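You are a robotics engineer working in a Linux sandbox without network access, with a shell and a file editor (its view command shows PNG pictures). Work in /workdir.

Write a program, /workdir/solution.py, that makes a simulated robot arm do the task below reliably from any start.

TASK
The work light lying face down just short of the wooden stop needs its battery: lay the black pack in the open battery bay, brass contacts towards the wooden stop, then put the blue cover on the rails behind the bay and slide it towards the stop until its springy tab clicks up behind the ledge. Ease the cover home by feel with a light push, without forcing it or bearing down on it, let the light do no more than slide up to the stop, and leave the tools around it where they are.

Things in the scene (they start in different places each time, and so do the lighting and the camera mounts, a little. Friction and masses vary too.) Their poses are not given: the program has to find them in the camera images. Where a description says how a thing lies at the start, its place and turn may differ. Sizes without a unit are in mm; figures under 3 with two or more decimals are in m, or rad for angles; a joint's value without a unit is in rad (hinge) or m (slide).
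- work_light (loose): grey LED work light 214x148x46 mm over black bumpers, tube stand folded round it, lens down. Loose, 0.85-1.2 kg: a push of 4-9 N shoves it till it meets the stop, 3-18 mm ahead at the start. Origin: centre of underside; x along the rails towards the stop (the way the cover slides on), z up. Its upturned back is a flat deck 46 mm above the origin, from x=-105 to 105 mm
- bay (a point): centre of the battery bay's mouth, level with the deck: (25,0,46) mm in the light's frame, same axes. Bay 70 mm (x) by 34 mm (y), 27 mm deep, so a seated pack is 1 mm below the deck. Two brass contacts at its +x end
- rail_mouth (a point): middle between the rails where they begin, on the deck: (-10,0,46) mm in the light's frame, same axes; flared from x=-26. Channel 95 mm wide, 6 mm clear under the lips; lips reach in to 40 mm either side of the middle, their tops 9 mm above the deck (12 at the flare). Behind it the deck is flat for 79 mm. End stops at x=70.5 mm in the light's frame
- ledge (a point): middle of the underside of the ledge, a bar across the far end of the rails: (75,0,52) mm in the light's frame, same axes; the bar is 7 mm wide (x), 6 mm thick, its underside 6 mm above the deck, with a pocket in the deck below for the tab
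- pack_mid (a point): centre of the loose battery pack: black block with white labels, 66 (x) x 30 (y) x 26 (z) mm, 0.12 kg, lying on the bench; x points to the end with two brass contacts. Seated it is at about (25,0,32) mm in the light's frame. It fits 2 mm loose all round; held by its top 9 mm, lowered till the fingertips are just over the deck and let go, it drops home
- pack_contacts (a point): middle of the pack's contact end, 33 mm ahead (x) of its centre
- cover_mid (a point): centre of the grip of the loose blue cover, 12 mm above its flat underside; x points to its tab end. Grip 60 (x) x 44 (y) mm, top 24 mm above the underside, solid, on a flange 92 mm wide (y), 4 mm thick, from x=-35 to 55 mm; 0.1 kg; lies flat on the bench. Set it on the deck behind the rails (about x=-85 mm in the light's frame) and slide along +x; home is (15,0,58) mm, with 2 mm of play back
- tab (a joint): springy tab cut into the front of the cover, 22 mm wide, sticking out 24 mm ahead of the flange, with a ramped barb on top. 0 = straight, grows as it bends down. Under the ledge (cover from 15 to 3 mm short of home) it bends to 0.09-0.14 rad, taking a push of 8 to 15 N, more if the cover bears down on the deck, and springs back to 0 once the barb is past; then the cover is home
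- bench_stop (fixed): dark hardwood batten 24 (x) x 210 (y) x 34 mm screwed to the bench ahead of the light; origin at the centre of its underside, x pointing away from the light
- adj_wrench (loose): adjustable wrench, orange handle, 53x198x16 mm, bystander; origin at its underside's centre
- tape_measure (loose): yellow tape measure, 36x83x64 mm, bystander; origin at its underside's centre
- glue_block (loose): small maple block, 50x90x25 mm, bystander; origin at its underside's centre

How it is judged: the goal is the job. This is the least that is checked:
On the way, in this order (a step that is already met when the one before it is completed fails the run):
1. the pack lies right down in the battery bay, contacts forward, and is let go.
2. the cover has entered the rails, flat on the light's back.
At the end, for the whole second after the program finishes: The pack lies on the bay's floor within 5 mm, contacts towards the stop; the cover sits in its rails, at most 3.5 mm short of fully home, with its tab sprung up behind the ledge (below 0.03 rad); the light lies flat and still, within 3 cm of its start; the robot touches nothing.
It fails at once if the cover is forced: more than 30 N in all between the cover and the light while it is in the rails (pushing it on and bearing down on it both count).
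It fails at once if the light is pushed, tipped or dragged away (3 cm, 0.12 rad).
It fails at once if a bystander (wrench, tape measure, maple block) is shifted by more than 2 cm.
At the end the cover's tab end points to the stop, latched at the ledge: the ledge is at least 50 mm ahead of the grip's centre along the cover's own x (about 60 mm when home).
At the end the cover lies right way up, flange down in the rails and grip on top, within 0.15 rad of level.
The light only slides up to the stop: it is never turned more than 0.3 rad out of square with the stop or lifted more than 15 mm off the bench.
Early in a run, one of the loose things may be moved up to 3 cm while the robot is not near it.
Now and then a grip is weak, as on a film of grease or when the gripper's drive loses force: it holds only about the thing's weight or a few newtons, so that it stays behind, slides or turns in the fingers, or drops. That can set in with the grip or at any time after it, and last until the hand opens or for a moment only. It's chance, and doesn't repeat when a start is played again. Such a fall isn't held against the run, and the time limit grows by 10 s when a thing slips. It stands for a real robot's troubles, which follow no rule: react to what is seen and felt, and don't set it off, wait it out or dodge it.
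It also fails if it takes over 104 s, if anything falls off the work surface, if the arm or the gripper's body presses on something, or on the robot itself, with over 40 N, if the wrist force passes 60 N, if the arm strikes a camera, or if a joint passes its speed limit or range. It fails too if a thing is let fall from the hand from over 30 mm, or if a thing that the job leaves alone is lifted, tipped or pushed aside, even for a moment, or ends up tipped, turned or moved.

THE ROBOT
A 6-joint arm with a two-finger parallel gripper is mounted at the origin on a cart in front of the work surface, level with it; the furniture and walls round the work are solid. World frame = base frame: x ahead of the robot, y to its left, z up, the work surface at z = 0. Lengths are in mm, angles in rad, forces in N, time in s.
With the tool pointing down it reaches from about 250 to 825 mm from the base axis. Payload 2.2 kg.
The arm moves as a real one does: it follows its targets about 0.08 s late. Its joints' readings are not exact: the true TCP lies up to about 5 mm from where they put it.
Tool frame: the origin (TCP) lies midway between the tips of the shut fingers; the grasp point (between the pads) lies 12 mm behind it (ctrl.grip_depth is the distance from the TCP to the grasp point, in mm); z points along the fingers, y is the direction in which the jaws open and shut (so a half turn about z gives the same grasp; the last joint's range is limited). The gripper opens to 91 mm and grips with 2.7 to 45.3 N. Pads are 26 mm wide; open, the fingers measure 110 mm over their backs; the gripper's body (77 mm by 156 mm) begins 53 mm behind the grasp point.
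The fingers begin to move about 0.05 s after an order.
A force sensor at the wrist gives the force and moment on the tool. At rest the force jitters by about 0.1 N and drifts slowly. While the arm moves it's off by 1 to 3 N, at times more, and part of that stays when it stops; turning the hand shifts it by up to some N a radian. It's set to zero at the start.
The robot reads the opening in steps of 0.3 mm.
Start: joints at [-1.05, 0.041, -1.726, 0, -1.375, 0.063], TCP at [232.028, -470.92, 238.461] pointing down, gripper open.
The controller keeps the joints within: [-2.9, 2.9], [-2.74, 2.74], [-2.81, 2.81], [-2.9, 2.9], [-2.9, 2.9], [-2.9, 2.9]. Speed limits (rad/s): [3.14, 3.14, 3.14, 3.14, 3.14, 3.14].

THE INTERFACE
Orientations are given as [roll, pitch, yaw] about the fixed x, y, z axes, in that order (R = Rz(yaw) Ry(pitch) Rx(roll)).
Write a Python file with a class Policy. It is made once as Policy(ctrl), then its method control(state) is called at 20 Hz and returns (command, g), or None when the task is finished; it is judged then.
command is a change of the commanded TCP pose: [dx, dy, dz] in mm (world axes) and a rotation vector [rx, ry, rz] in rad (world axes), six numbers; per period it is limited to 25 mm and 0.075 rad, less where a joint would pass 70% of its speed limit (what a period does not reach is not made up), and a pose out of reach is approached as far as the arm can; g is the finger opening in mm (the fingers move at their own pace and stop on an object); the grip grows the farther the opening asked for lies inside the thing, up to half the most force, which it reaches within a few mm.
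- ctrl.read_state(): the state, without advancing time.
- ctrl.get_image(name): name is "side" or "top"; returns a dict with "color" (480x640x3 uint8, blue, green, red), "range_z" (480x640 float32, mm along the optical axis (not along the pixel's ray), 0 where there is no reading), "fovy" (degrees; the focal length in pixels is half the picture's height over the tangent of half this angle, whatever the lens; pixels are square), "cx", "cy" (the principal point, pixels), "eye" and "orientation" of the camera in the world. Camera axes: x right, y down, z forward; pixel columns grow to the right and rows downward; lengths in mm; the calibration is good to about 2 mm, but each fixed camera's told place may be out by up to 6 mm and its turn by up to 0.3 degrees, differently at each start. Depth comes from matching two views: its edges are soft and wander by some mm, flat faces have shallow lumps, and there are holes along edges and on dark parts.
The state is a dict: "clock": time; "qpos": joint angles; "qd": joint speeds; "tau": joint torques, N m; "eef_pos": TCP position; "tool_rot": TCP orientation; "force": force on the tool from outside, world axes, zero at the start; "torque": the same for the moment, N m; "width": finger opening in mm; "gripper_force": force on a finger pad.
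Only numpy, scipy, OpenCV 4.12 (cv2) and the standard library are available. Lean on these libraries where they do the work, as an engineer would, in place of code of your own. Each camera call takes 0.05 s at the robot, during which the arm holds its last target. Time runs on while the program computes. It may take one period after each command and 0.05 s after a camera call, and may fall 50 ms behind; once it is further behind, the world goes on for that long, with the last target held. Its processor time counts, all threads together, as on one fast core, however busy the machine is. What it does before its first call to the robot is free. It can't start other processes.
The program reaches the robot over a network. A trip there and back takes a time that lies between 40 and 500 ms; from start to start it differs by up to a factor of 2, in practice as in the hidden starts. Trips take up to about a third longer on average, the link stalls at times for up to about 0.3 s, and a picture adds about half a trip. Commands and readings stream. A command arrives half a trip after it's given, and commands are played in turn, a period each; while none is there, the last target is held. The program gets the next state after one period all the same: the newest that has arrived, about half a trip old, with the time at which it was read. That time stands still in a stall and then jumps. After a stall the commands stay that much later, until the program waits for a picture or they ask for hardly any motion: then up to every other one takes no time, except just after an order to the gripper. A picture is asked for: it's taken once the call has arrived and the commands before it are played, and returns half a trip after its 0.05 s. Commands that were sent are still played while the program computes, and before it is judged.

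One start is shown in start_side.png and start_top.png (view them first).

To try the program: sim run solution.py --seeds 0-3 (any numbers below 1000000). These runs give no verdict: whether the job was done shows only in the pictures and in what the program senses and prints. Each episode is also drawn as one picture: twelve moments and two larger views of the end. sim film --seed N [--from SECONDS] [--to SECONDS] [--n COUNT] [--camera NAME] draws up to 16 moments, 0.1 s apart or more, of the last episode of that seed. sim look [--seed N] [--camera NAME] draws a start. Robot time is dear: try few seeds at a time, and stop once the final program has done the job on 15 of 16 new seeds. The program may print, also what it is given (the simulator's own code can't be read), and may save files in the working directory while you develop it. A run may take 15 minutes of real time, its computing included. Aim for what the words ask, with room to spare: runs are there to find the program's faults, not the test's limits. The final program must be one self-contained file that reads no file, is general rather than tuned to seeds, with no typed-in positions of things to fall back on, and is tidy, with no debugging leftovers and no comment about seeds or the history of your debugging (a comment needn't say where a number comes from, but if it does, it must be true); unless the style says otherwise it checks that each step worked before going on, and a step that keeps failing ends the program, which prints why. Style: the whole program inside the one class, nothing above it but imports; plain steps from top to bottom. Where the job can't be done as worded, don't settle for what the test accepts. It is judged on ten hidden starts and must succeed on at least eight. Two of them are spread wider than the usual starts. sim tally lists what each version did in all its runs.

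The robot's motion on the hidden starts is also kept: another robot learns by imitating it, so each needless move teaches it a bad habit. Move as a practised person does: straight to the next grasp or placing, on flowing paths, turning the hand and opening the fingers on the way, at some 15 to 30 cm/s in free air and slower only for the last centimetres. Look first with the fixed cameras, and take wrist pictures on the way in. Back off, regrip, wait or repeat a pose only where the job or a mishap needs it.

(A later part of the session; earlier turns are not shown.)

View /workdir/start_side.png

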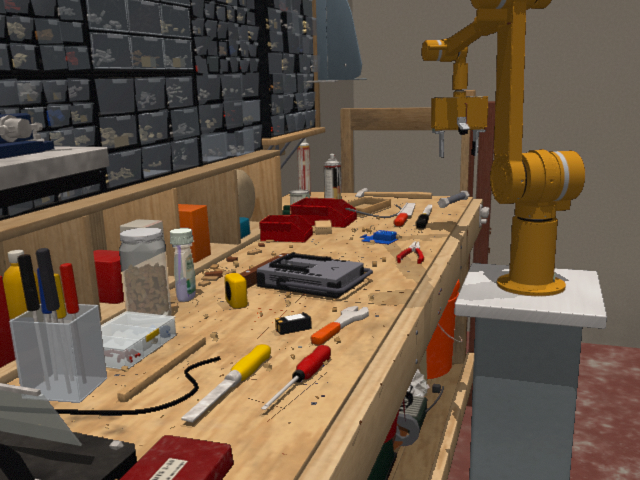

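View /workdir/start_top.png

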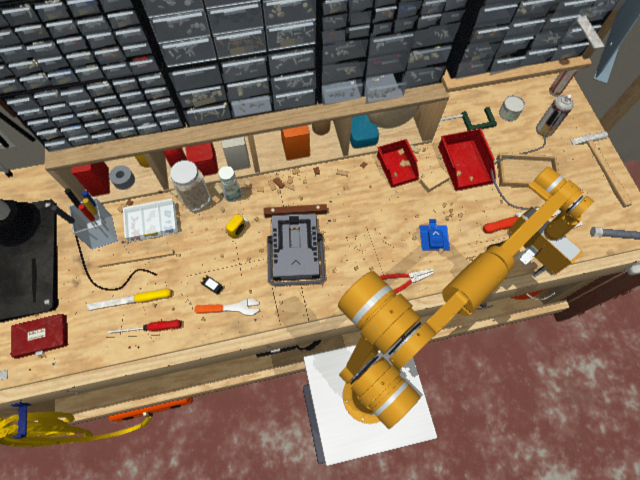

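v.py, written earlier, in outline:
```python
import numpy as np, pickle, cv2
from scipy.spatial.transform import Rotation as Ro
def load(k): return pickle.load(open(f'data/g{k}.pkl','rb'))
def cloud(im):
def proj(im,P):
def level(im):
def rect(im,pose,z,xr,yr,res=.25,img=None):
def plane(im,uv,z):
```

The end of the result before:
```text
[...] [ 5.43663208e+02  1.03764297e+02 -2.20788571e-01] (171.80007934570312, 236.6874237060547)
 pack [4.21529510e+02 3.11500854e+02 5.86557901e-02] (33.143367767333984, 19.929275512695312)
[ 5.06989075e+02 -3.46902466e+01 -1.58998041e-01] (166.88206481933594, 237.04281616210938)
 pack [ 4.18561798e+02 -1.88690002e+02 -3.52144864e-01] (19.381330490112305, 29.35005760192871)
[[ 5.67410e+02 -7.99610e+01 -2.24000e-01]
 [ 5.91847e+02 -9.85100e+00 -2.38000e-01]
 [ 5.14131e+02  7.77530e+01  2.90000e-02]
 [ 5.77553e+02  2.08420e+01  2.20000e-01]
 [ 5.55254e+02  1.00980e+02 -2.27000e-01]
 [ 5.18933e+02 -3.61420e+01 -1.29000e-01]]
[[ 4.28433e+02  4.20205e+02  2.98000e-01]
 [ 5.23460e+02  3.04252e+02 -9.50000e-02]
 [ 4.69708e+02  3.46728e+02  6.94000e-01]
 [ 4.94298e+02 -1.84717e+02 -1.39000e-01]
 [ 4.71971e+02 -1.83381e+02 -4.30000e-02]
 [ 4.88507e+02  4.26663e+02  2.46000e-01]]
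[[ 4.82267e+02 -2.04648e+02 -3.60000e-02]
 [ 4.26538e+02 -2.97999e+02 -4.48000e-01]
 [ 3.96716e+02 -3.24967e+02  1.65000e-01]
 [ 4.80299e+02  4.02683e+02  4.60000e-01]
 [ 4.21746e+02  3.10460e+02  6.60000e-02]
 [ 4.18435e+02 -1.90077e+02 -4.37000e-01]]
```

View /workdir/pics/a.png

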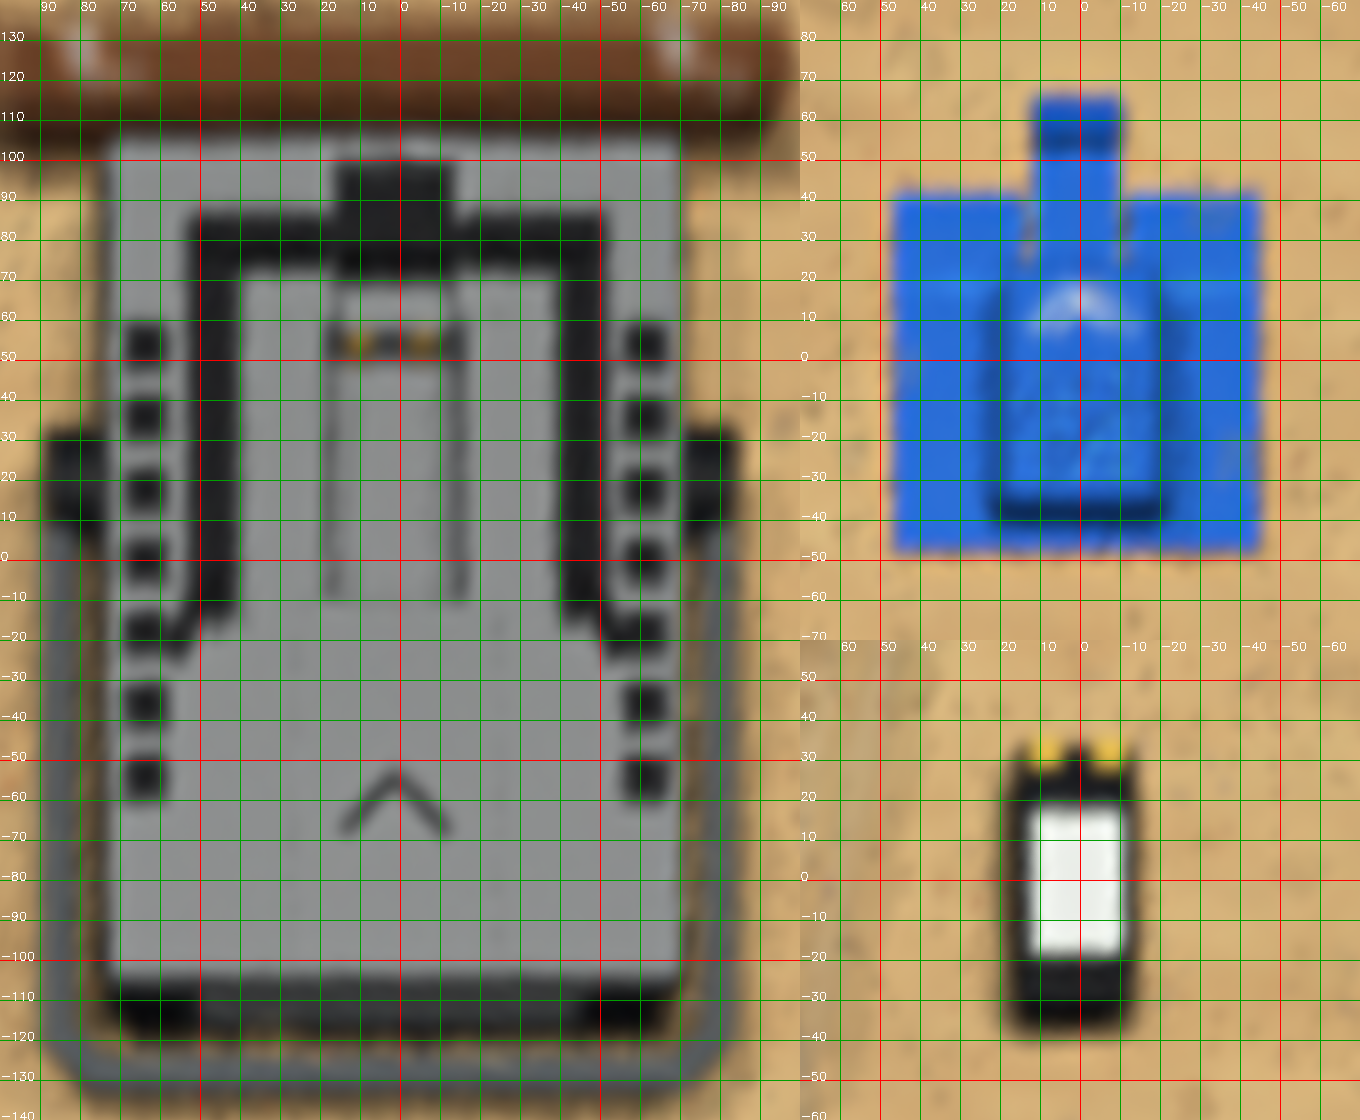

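```bash
cd /workdir; cat > ex.py <<'E'
import numpy as np, pickle
from scipy.spatial.transform import Rotation as Ro
class Policy:
    def __init__(s, ctrl):
        s.c=ctrl; s.log=[]; s.pics=[]
        e=ctrl.get_image('top')['eye']
        s.k=int(np.argmin([np.linalg.norm(pickle.load(open(f'/workdir/data/g{k}.pkl','rb'))['top'][0]['eye']-e) for k in range(6)]))
        L,K,C=pickle.load(open('/workdir/poses.pkl','rb'));s.L,s.K,s.C=L[s.k],K[s.k],C[s.k]
        s.st=ctrl.read_state();s.p=np.array([232.028,-470.92,238.461,-1.113]);s.g=91;s.gen=s.run()
    def control(s,st):
        s.st=st;s.log.append((s.p.copy(),s.g,st))
        r=next(s.gen,None)
        if r is None: pickle.dump((s.log,s.pics),open(f'/workdir/data/e{s.k}.pkl','wb'))
        return r
    def step(s,p):
        d=p-s.p;s.p=p.copy();return np.r_[d[:3],0,0,d[3]],s.g
    def move(s,p,v=250):
        p=np.array(p,float);a=s.p.copy();n=int(max(np.linalg.norm((p-a)[:3])/v,abs(p-a)[3]/.9,.25)*30)+1
        for t in np.arange(1,n+1)/n: yield s.step(a+(p-a)*(3*t*t-2*t**3))
    def wait(s,n):
        for i in range(n): yield s.step(s.p)
    def snap(s,name):
        yield from s.wait(5)
        d={n:s.c.get_image(n) for n in('top','side')};s.pics.append((name,d,s.c.read_state(),s.p.copy()))
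    def at(s,P,x,z): return np.array([P[0]+x*np.cos(P[2]),P[1]+x*np.sin(P[2]),z,P[2]])
    def run(s):
        yield from s.snap('start')
        s.g=70
        yield from s.move(s.at(s.K,0,110))
        yield from s.move(s.at(s.K,0,55));yield from s.snap('over')
        yield from s.move(s.at(s.K,0,16),60);yield from s.snap('at')
        for g in (34,31,30,29,28,27,26,24,20,10,0):
            s.g=g;yield from s.wait(12);print(g,s.st['width'],s.st['gripper_force'],s.st['force'].round(1))
        s.g=20
        yield from s.move(s.at(s.K,0,95));yield from s.snap('lift')
        yield from s.move(s.at(s.L,25,95));yield from s.move(s.at(s.L,25,76));yield from s.snap('bay')
        yield from s.move(s.at(s.L,-55,76));yield from s.snap('deck')
        f0=s.st['force'][2]
        while s.st['force'][2]-f0<8 and s.p[2]>50: yield s.step(s.p-[0,0,.12,0])
        yield from s.wait(10)
        yield from s.move(s.at(s.L,-55,95));yield from s.move(s.at(s.K,0,95));yield from s.move(s.at(s.K,0,19))
        s.g=70;yield from s.wait(10);yield from s.move(s.at(s.K,0,100))
        s.g=80
        yield from s.move(s.at(s.C,-13,100));yield from s.move(s.at(s.C,-13,50));yield from s.snap('overc')
        yield from s.move(s.at(s.C,-13,11),60);s.g=35;yield from s.wait(15)
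        yield from s.move(s.at(s.C,-13,90));yield from s.snap('liftc')
        yield from s.move(s.at(s.L,-85,90));yield from s.move(s.at(s.L,-85,68));yield from s.snap('cdeck')
E
sim run ex.py --seeds 0-2; ls pics data
```

```text
seed 0: ran (44.25 s)
  peaks (forces smoothed over 0.04 s; joint_speed as a share of its limit): {'wrist_N': 57.46, 'joint_speed': 0.21}
  printed:
    34 34.3 0.0 [-1.4 -0.1 -0. ]
    31 31.150000000000002 0.0 [-1.3  0.1 -0.1]
    30 30.099999999999998 0.28089325642213225 [-1.6 -0.1 -0.1]
    29 30.099999999999998 2.354619540274143 [-1.4  0.1  0.2]
    28 30.099999999999998 2.3543548956513405 [-1.2 -0.1  0.1]
    27 30.099999999999998 2.3544111102819443 [-1.5  0.2 -0.2]
    26 30.099999999999998 2.3543325439095497 [-1.3  0.1 -0.1]
    24 30.099999999999998 2.354329191148281 [-1.3  0.1 -0.3]
    20 30.099999999999998 2.3543458431959152 [-1.4  0.1  0.2]
    10 30.099999999999998 2.354341819882393 [-1.2 -0.   0.2]
    0 30.099999999999998 2.3543519899249077 [-1.1  0.1  0.3]
seed 1: ran (45.27 s, 0.06 s of it while the program computed)
  peaks (forces smoothed over 0.04 s; joint_speed as a share of its limit): {'wrist_N': 10.9, 'joint_speed': 0.22}
  printed:
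    34 34.99999999999999 0.1313964743167162 [-0.   1.8  0.6]
    31 31.150000000000002 0.16822819132357836 [0.2 1.6 0.4]
    30 30.099999999999998 1.196418385952711 [0.4 1.7 0.6]
    29 29.75 22.642118632793427 [0.4 1.8 0.5]
    28 29.75 22.642102539539337 [0.3 1.8 0.5]
    27 29.75 22.642190158367157 [0.5 1.7 0.5]
    26 29.75 22.642201781272888 [0.  1.5 0.4]
    24 29.75 22.64215439558029 [0.2 1.5 0.4]
    20 29.75 22.64215260744095 [0.4 1.8 0.4]
    10 29.75 22.64212667942047 [0.5 1.7 0.4]
    0 29.75 22.642139196395874 [0.3 1.7 0.3]
seed 2: stopped at 31.92 s: the force at the wrist passed 60 N (31.92 s)
  peaks (forces smoothed over 0.04 s; joint_speed as a share of its limit): {'wrist_N': 60.54, 'joint_speed': 0.25}
  printed:
    34 34.3 0.13750461861491203 [-0.1 -0.1  0.2]
    31 31.150000000000002 0.14485026709735394 [0.1 0.  0.3]
    30 30.099999999999998 0.5400969414040446 [-0.1 -0.   0.1]
    29 29.75 22.649541199207306 [-0.2  0.3  0.2]
    28 29.75 22.649458944797516 [-0.   0.1  0.2]
    27 29.75 22.649562656879425 [-0.2  0.1  0.2]
    26 29.75 22.649550139904022 [-0.  -0.1  0.2]
    24 29.75 22.64953315258026 [-0.  0.  0.]
    20 29.75 22.649339139461517 [-0.2  0.1  0.2]
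    10 29.75 22.649502754211426 [ 0.  -0.   0.3]
    0 29.75 22.64945536851883 [-0.3 -0.   0.3]
seed 0 drawn, picture: /workdir/pics/film_9_0.png
seed 1 drawn, picture: /workdir/pics/film_9_1.png
seed 2 drawn, picture: /workdir/pics/film_9_2.png
3 run
data:
e1.pkl
e3.pkl
g0.pkl
g1.pkl
g2.pkl
g3.pkl
g4.pkl
g5.pkl

pics:
a.png
b.png
film_9_0.png
film_9_1.png
film_9_2.png
```

```bash
cd /workdir; cat > a.py <<'E'
from v import *
import matplotlib; 
E
python3 a.py; cat > a.py <<'E'
from v import *
for k in (3,1):
  log,pics=pickle.load(open(f'data/e{k}.pkl','rb'))
  rows=[]
  for n in('top','side'):
    o=[]
    for name,d,st,p in pics[:8]:
        u,v=proj(d[n],st['eef_pos']+[0,0,30]).astype(int)
        o.append(cv2.resize(cv2.getRectSubPix(d[n]['color'],(120,120),(int(u),int(v))),None,fx=4,fy=4,interpolation=cv2.INTER_CUBIC))
        for q in([0,0,0],):
            c=(proj(d[n],st['eef_pos']+q)-[u,v]+60)*4; cv2.circle(o[-1],tuple(c.astype(int)),3,(0,0,255),-1)
    rows+= [np.hstack(o[:4]),np.hstack(o[4:])]
  cv2.imwrite(f'pics/a{k}.png',np.vstack(rows))
  for name,d,st,p in pics: print(name,(st['eef_pos']-p[:3]).round(2),st['tool_rot'].round(4),p[3].round(4),st['force'].round(1))
  np.set_printoptions(suppress=True,linewidth=200)
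  for i,(p,g,st) in enumerate(log):
    if st['force'][2]>2.5: print(i,round(st['clock'],2),p[2].round(2),st['eef_pos'].round(2),st['force'].round(1),st['torque'].round(2),st['gripper_force'])
E
python3 a.py
```

View /workdir/pics/a3.png

View /workdir/pics/film_9_2.png

```text
start [-0.14  0.36 -0.8 ] [-3.1416e+00  1.7000e-03 -1.1130e+00] -1.113 [-0.1  0.1 -0.1]
over [-0.21 -0.16 -1.1 ] [3.1411e+00 1.9000e-03 4.6020e-01] 0.4602 [0.3 2.  0.3]
at [-0.06 -0.26 -0.39] [3.1409e+00 6.0000e-04 4.6060e-01] 0.4602 [0.3 2.  0.3]
lift [-0.17  0.01 -0.05] [-3.1412e+00  2.0000e-04  4.6000e-01] 0.4602 [ 0.3  1.9 -1.2]
bay [-0.12 -0.03 -0.5 ] [-3.141e+00  1.000e-03  2.192e-01] 0.2196 [ 0.5  1.5 -0.8]
deck [-0.95 -0.2  -1.07] [3.1414e+00 2.2000e-03 2.1990e-01] 0.2196 [ 0.9  1.6 -1. ]
overc [-0.24  0.04 -0.86] [-3.1413e+00  1.9000e-03 -1.3940e-01] -0.1393 [0.7 1.1 0.3]
liftc [-0.33  0.21 -0.79] [-3.141e+00  1.300e-03 -1.396e-01] -0.1393 [ 0.5  1.3 -0.7]
cdeck [-0.37  0.07 -0.59] [3.1414e+00 1.4000e-03 2.2040e-01] 0.2196 [ 0.6  1.7 -0.8]
147 8.62 17.09 [480.58 402.54  26.58] [-1.5 -1.4 20.8] [-1.28  0.11 -0.08] 10.858478940645
506 28.72 60.52 [523.87   8.97  61.45] [-0.1  1.8  2.9] [0.06 0.14 0.02] 22.642102539539337
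507 28.77 60.4 [523.89   8.97  61.45] [-0.5  1.8  3.9] [0.07 0.2  0.01] 22.64235019683838
508 28.82 60.28 [524.08   8.96  61.42] [-0.8  1.5  5.3] [-0.07  0.31  0.01] 22.641973793506622
509 28.87 60.16 [524.12   8.97  61.41] [-1.2  1.5  6.5] [-0.07  0.38  0.01] 22.64203816652298
510 28.93 60.04 [524.16   8.96  61.42] [-1.5  1.7  7.5] [-0.07  0.42  0.01] 22.64229655265808
511 28.98 60.04 [524.13   8.98  61.41] [-1.7  1.7  8.2] [-0.07  0.45  0.01] 22.64227867126465
512 29.02 60.04 [524.13   8.99  61.4 ] [-1.8  2.   8.8] [-0.06  0.48  0.01] 22.642468214035034
513 29.07 60.04 [524.15   8.96  61.4 ] [-2.2  1.8  9.6] [-0.06  0.52  0.01] 22.64235556125641
514 29.12 60.04 [524.15   8.96  61.41] [-2.2  2.  10. ] [-0.05  0.55  0.01] 22.64244318008423
515 29.17 60.04 [524.13   8.97  61.4 ] [-2.1  1.9 10.1] [-0.05  0.54  0.01] 22.642483413219452
516 29.22 60.04 [524.12   8.99  61.38] [-2.2  1.9 10.1] [-0.06  0.54  0.01] 22.642492353916168
517 29.27 60.04 [524.13   8.96  61.4 ] [-2.2  2.  10. ] [-0.05  0.54 -0.  ] 22.642485201358795
518 29.32 60.04 [524.15   8.96  61.41] [-2.2  1.8  9.7] [-0.06  0.54  0.01] 22.64235556125641
519 29.37 60.04 [524.15   8.96  61.4 ] [-2.3  2.1  9.9] [-0.05  0.54 -0.  ] 22.64248162508011
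520 29.43 60.04 [524.14   8.97  61.4 ] [-2.2  1.8 10.1] [-0.06  0.54  0.01] 22.642458379268646
521 29.47 61.54 [524.12   8.98  61.39] [-2.2  1.9  9.9] [-0.05  0.54 -0.  ] 22.642490565776825
522 29.52 65.5 [524.14   8.96  61.4 ] [-2.1  1.9 10. ] [-0.06  0.54  0.  ] 22.642562985420227
523 29.57 71.1 [524.14   8.98  61.39] [-2.1  1.9 10.2] [-0.05  0.54  0.  ] 22.642359137535095
524 29.62 77.52 [524.13   8.99  61.39] [-2.2  1.9  9.9] [-0.05  0.53  0.01] 22.64249414205551
525 29.68 83.94 [524.13   8.96  61.39] [-2.2  1.8  9.8] [-0.06  0.54  0.01] 22.642551362514496
start [-0.15  0.36 -0.81] [-3.1416  0.0017 -1.113 ] -1.113 [ 0.1  0.1 -0. ]
over [ 0.04  0.3  -0.71] [-3.1414  0.0014 -0.4471] -0.4476 [-1.4 -0.3  0.1]
at [ 0.06  0.26 -0.2 ] [-3.1415  0.0004 -0.4472] -0.4476 [-1.4 -0.1  0.2]
lift [-0.4   0.08 -0.59] [-3.1414  0.0009 -0.4479] -0.4476 [-1.1 -0.1  0.1]
bay [-0.03  0.12 -0.36] [ 3.1415  0.0008 -0.2375] -0.2376 [-1.7 -0.1  0. ]
deck [-1.03 -0.39 -1.38] [ 3.1409  0.0026 -0.2383] -0.2376 [-1.5 -0.5  0.1]
overc [-0.06  0.07 -0.83] [ 3.1408  0.0015 -0.0951] -0.095 [-1.7 -0.5  0.3]
liftc [-0.45 -0.16 -0.92] [ 3.1409  0.0014 -0.0951] -0.095 [-2.  -0.4 -1.3]
cdeck [-0.36 -0.51 -0.24] [ 3.1409  0.0004 -0.2378] -0.2376 [-1.5 -0.  -0.8]
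583 31.64 19.0 [ 430.36 -300.67   28.29] [-3.7  1.7 45.9] [1.32 0.64 0.15] 22.723110515738796
584 31.69 19.0 [ 430.73 -300.94   28.22] [-12.7   5.4  58.4] [1.86 1.89 0.24] 29.088467564288294
585 31.74 19.0 [ 430.8  -301.94   28.27] [-13.7  -1.5  55.9] [0.52 2.05 0.2 ] 27.743177299853414
586 31.78 19.0 [ 431.16 -303.03   28.32] [-12.6  -4.3  53.3] [0.07 1.84 0.17] 26.622680820291862
587 31.83 19.0 [ 431.6  -304.05   28.34] [-10.8  -6.5  51.1] [-0.29  1.47  0.13] 25.503289595071692
588 31.88 19.0 [ 432.03 -304.68   28.38] [-9.3 -8.  49.5] [-0.45  1.12  0.08] 24.792399059515446
589 31.94 21.27 [ 432.41 -305.13   28.42] [-7.9 -8.3 46.5] [-0.43  0.83  0.05] 23.29930693240385
590 31.99 27.42 [ 432.68 -305.31   28.46] [-6.5 -8.4 44. ] [-0.37  0.58  0.03] 21.98747968112002
591 32.03 36.5 [ 432.83 -305.4    28.47] [-6.2 -8.5 44.1] [-0.33  0.46  0.01] 21.953141217090888
592 32.08 47.51 [ 432.94 -305.45   28.49] [-5.9 -8.6 43.9] [-0.25  0.35  0.  ] 21.985424046215485
593 32.13 59.5 [ 432.98 -305.48   28.47] [-5.8 -8.8 44.3] [-0.16  0.26 -0.01] 22.07323554386676
594 32.19 71.49 [ 433.03 -305.48   28.51] [-5.8 -8.9 44.4] [-0.11  0.19 -0.02] 22.130197185178986
595 32.23 82.5 [ 433.04 -305.38   28.56] [-3.6 -7.1 32.5] [-0.13  0.03 -0.04] 16.260386335816293
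Traceback (most recent call last):
  File "/workdir/a.py", line 2, in <module>
    import matplotlib;
    ^^^^^^^^^^^^^^^^^
ModuleNotFoundError: No module named 'matplotlib'
```

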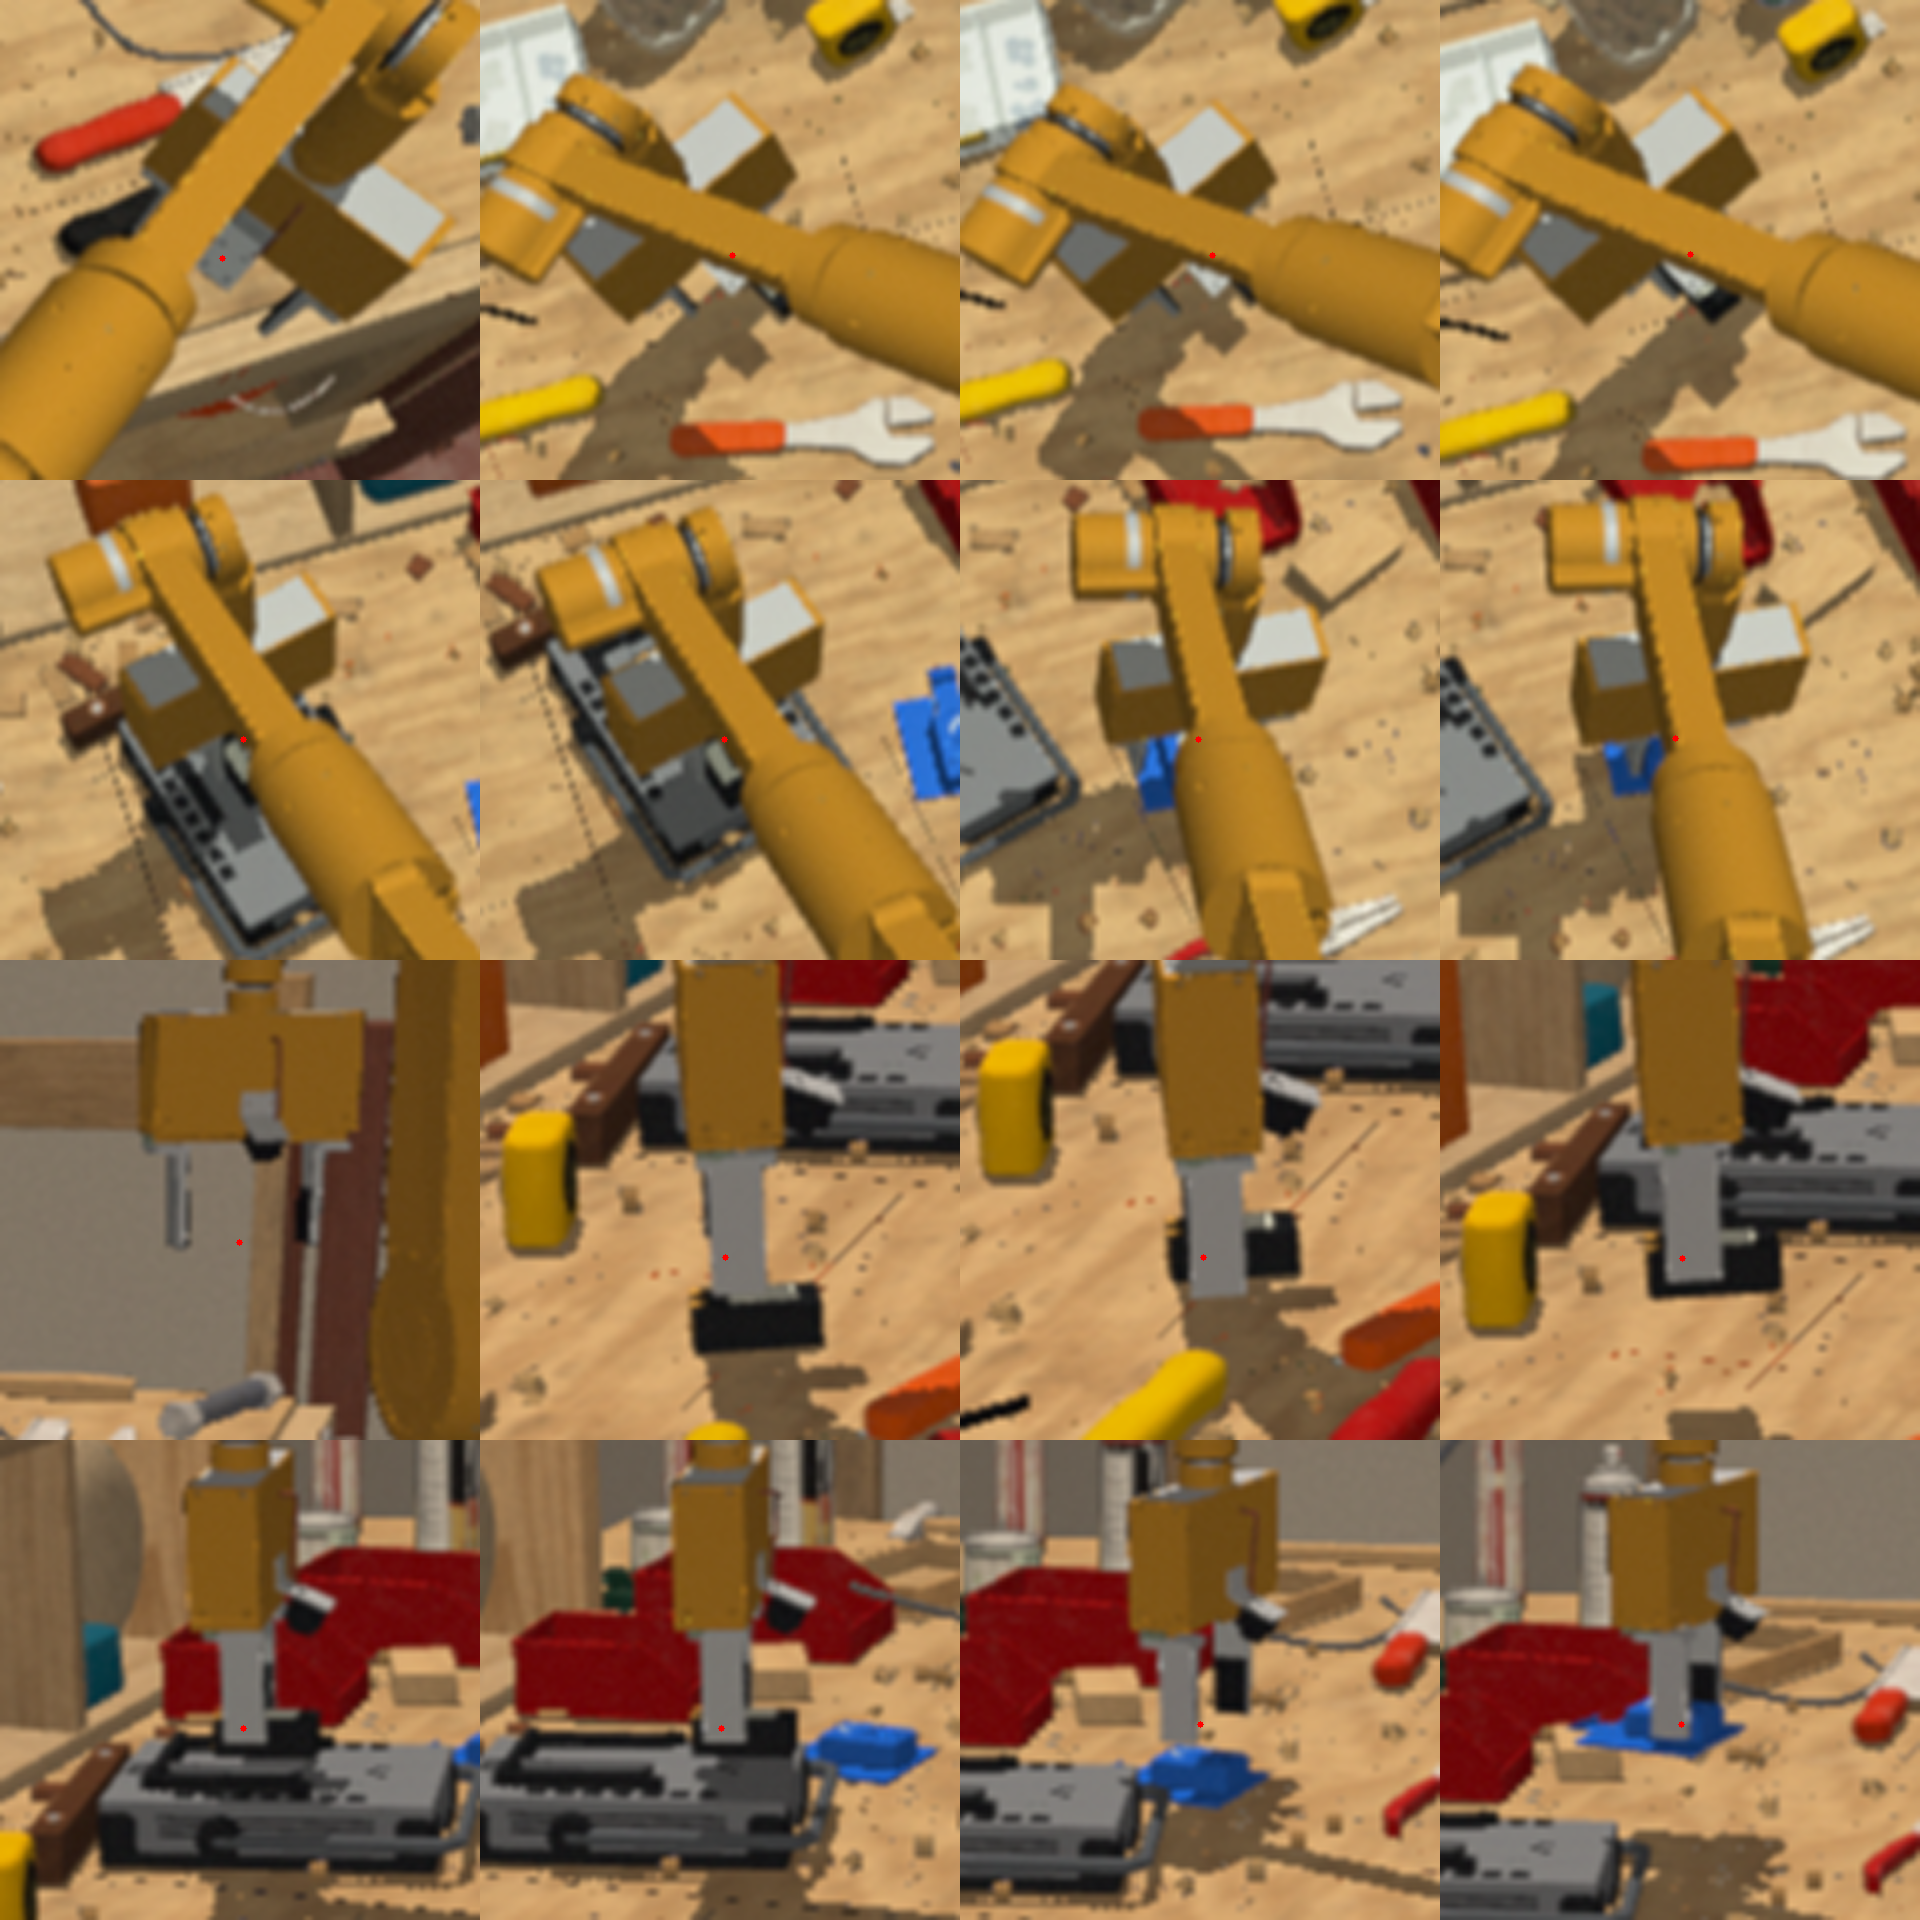

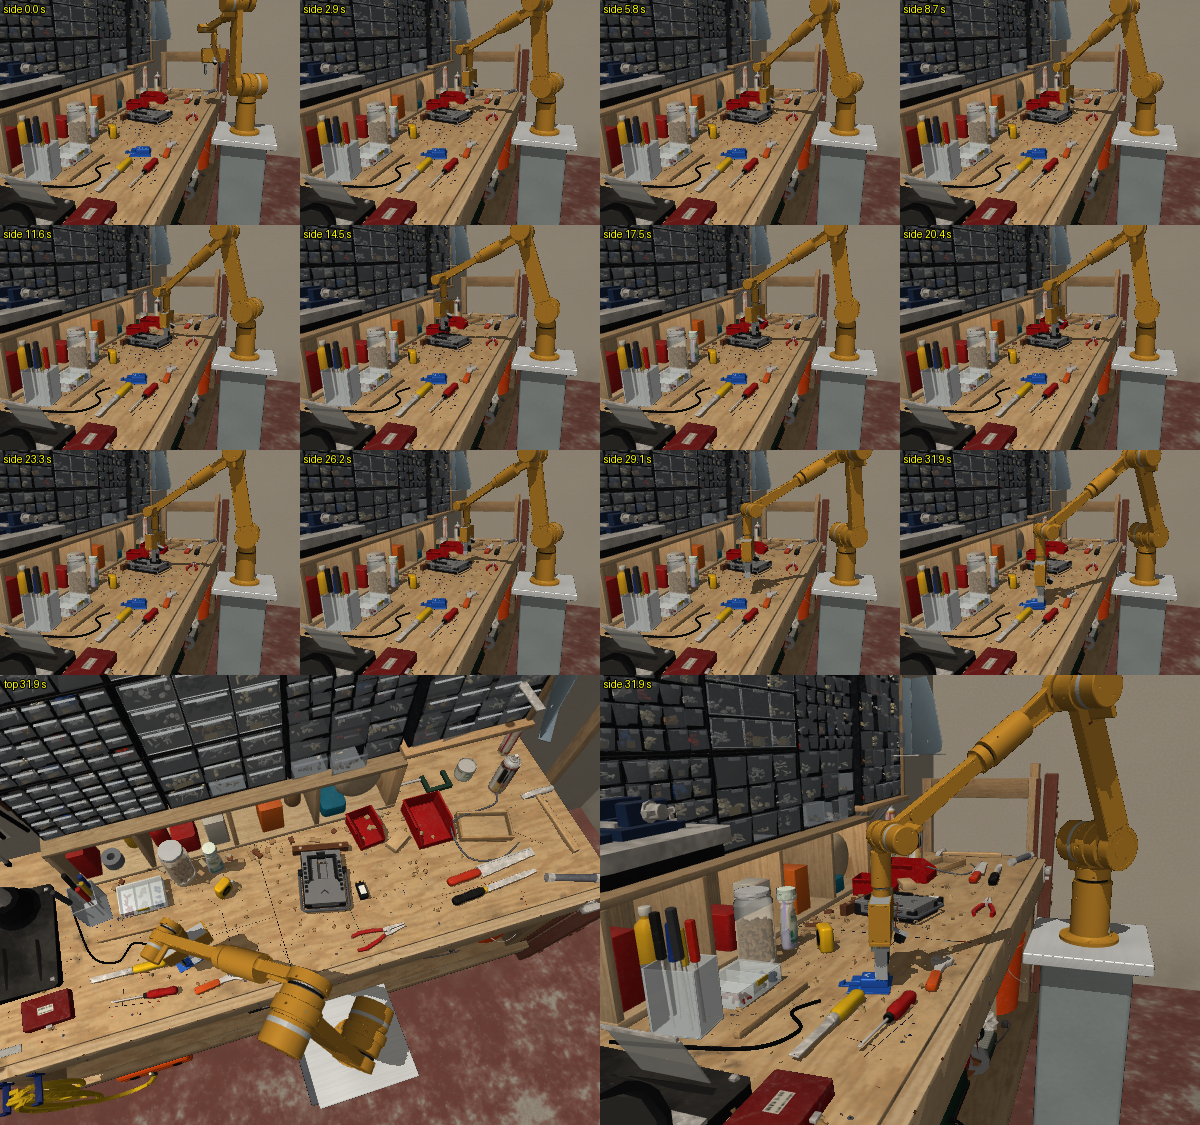

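```bash
cd /workdir; cat > a.py <<'E'
from v import *
def rectv(im,pose,y,xr,zr,res=.25):
    g=np.mgrid[zr[1]:zr[0]:-res,xr[1]:xr[0]:-res];c,s=np.cos(pose[3]),np.sin(pose[3])
    P=np.dstack([pose[0]+c*g[1]-s*y,pose[1]+s*g[1]+c*y,pose[2]+g[0]])
    uv=proj(im,P).astype('f4');return cv2.remap(im['color'],uv[...,0],uv[...,1],cv2.INTER_CUBIC)
o=[];o2=[]
for k,i in((3,4),(3,1),(1,4),(1,7)):
    log,pics=pickle.load(open(f'data/e{k}.pkl','rb'));name,d,st,p=pics[i]
    o.append(grid(rectv(level(d['side']),p,78,(-70,50),(-20,190)),(-20,190),(-70,50),.25))
    o2.append(grid(rect(level(d['top']),p[[0,1,3]],p[2]+150,(-80,50),(-120,120),.25),(-80,50),(-120,120),.25))
cv2.imwrite('pics/a.png',np.vstack([np.hstack(o),np.hstack(o2[:2]),np.hstack(o2[2:])]))
o=[]
for k in range(6):
    im=load(k)['side'][0];L=pickle.load(open('poses.pkl','rb'))[0][k];u,v=proj(level(im),np.r_[L[:2],30])
    o.append(cv2.resize(cv2.getRectSubPix(im['color'],(150,70),(int(u),int(v))),None,fx=6,fy=6,interpolation=cv2.INTER_CUBIC))
cv2.imwrite('pics/b.png',np.vstack([np.hstack(o[i:i+2]) for i in(0,2,4)]))
E
python3 a.py
```

View /workdir/pics/a.png

View /workdir/pics/b.png

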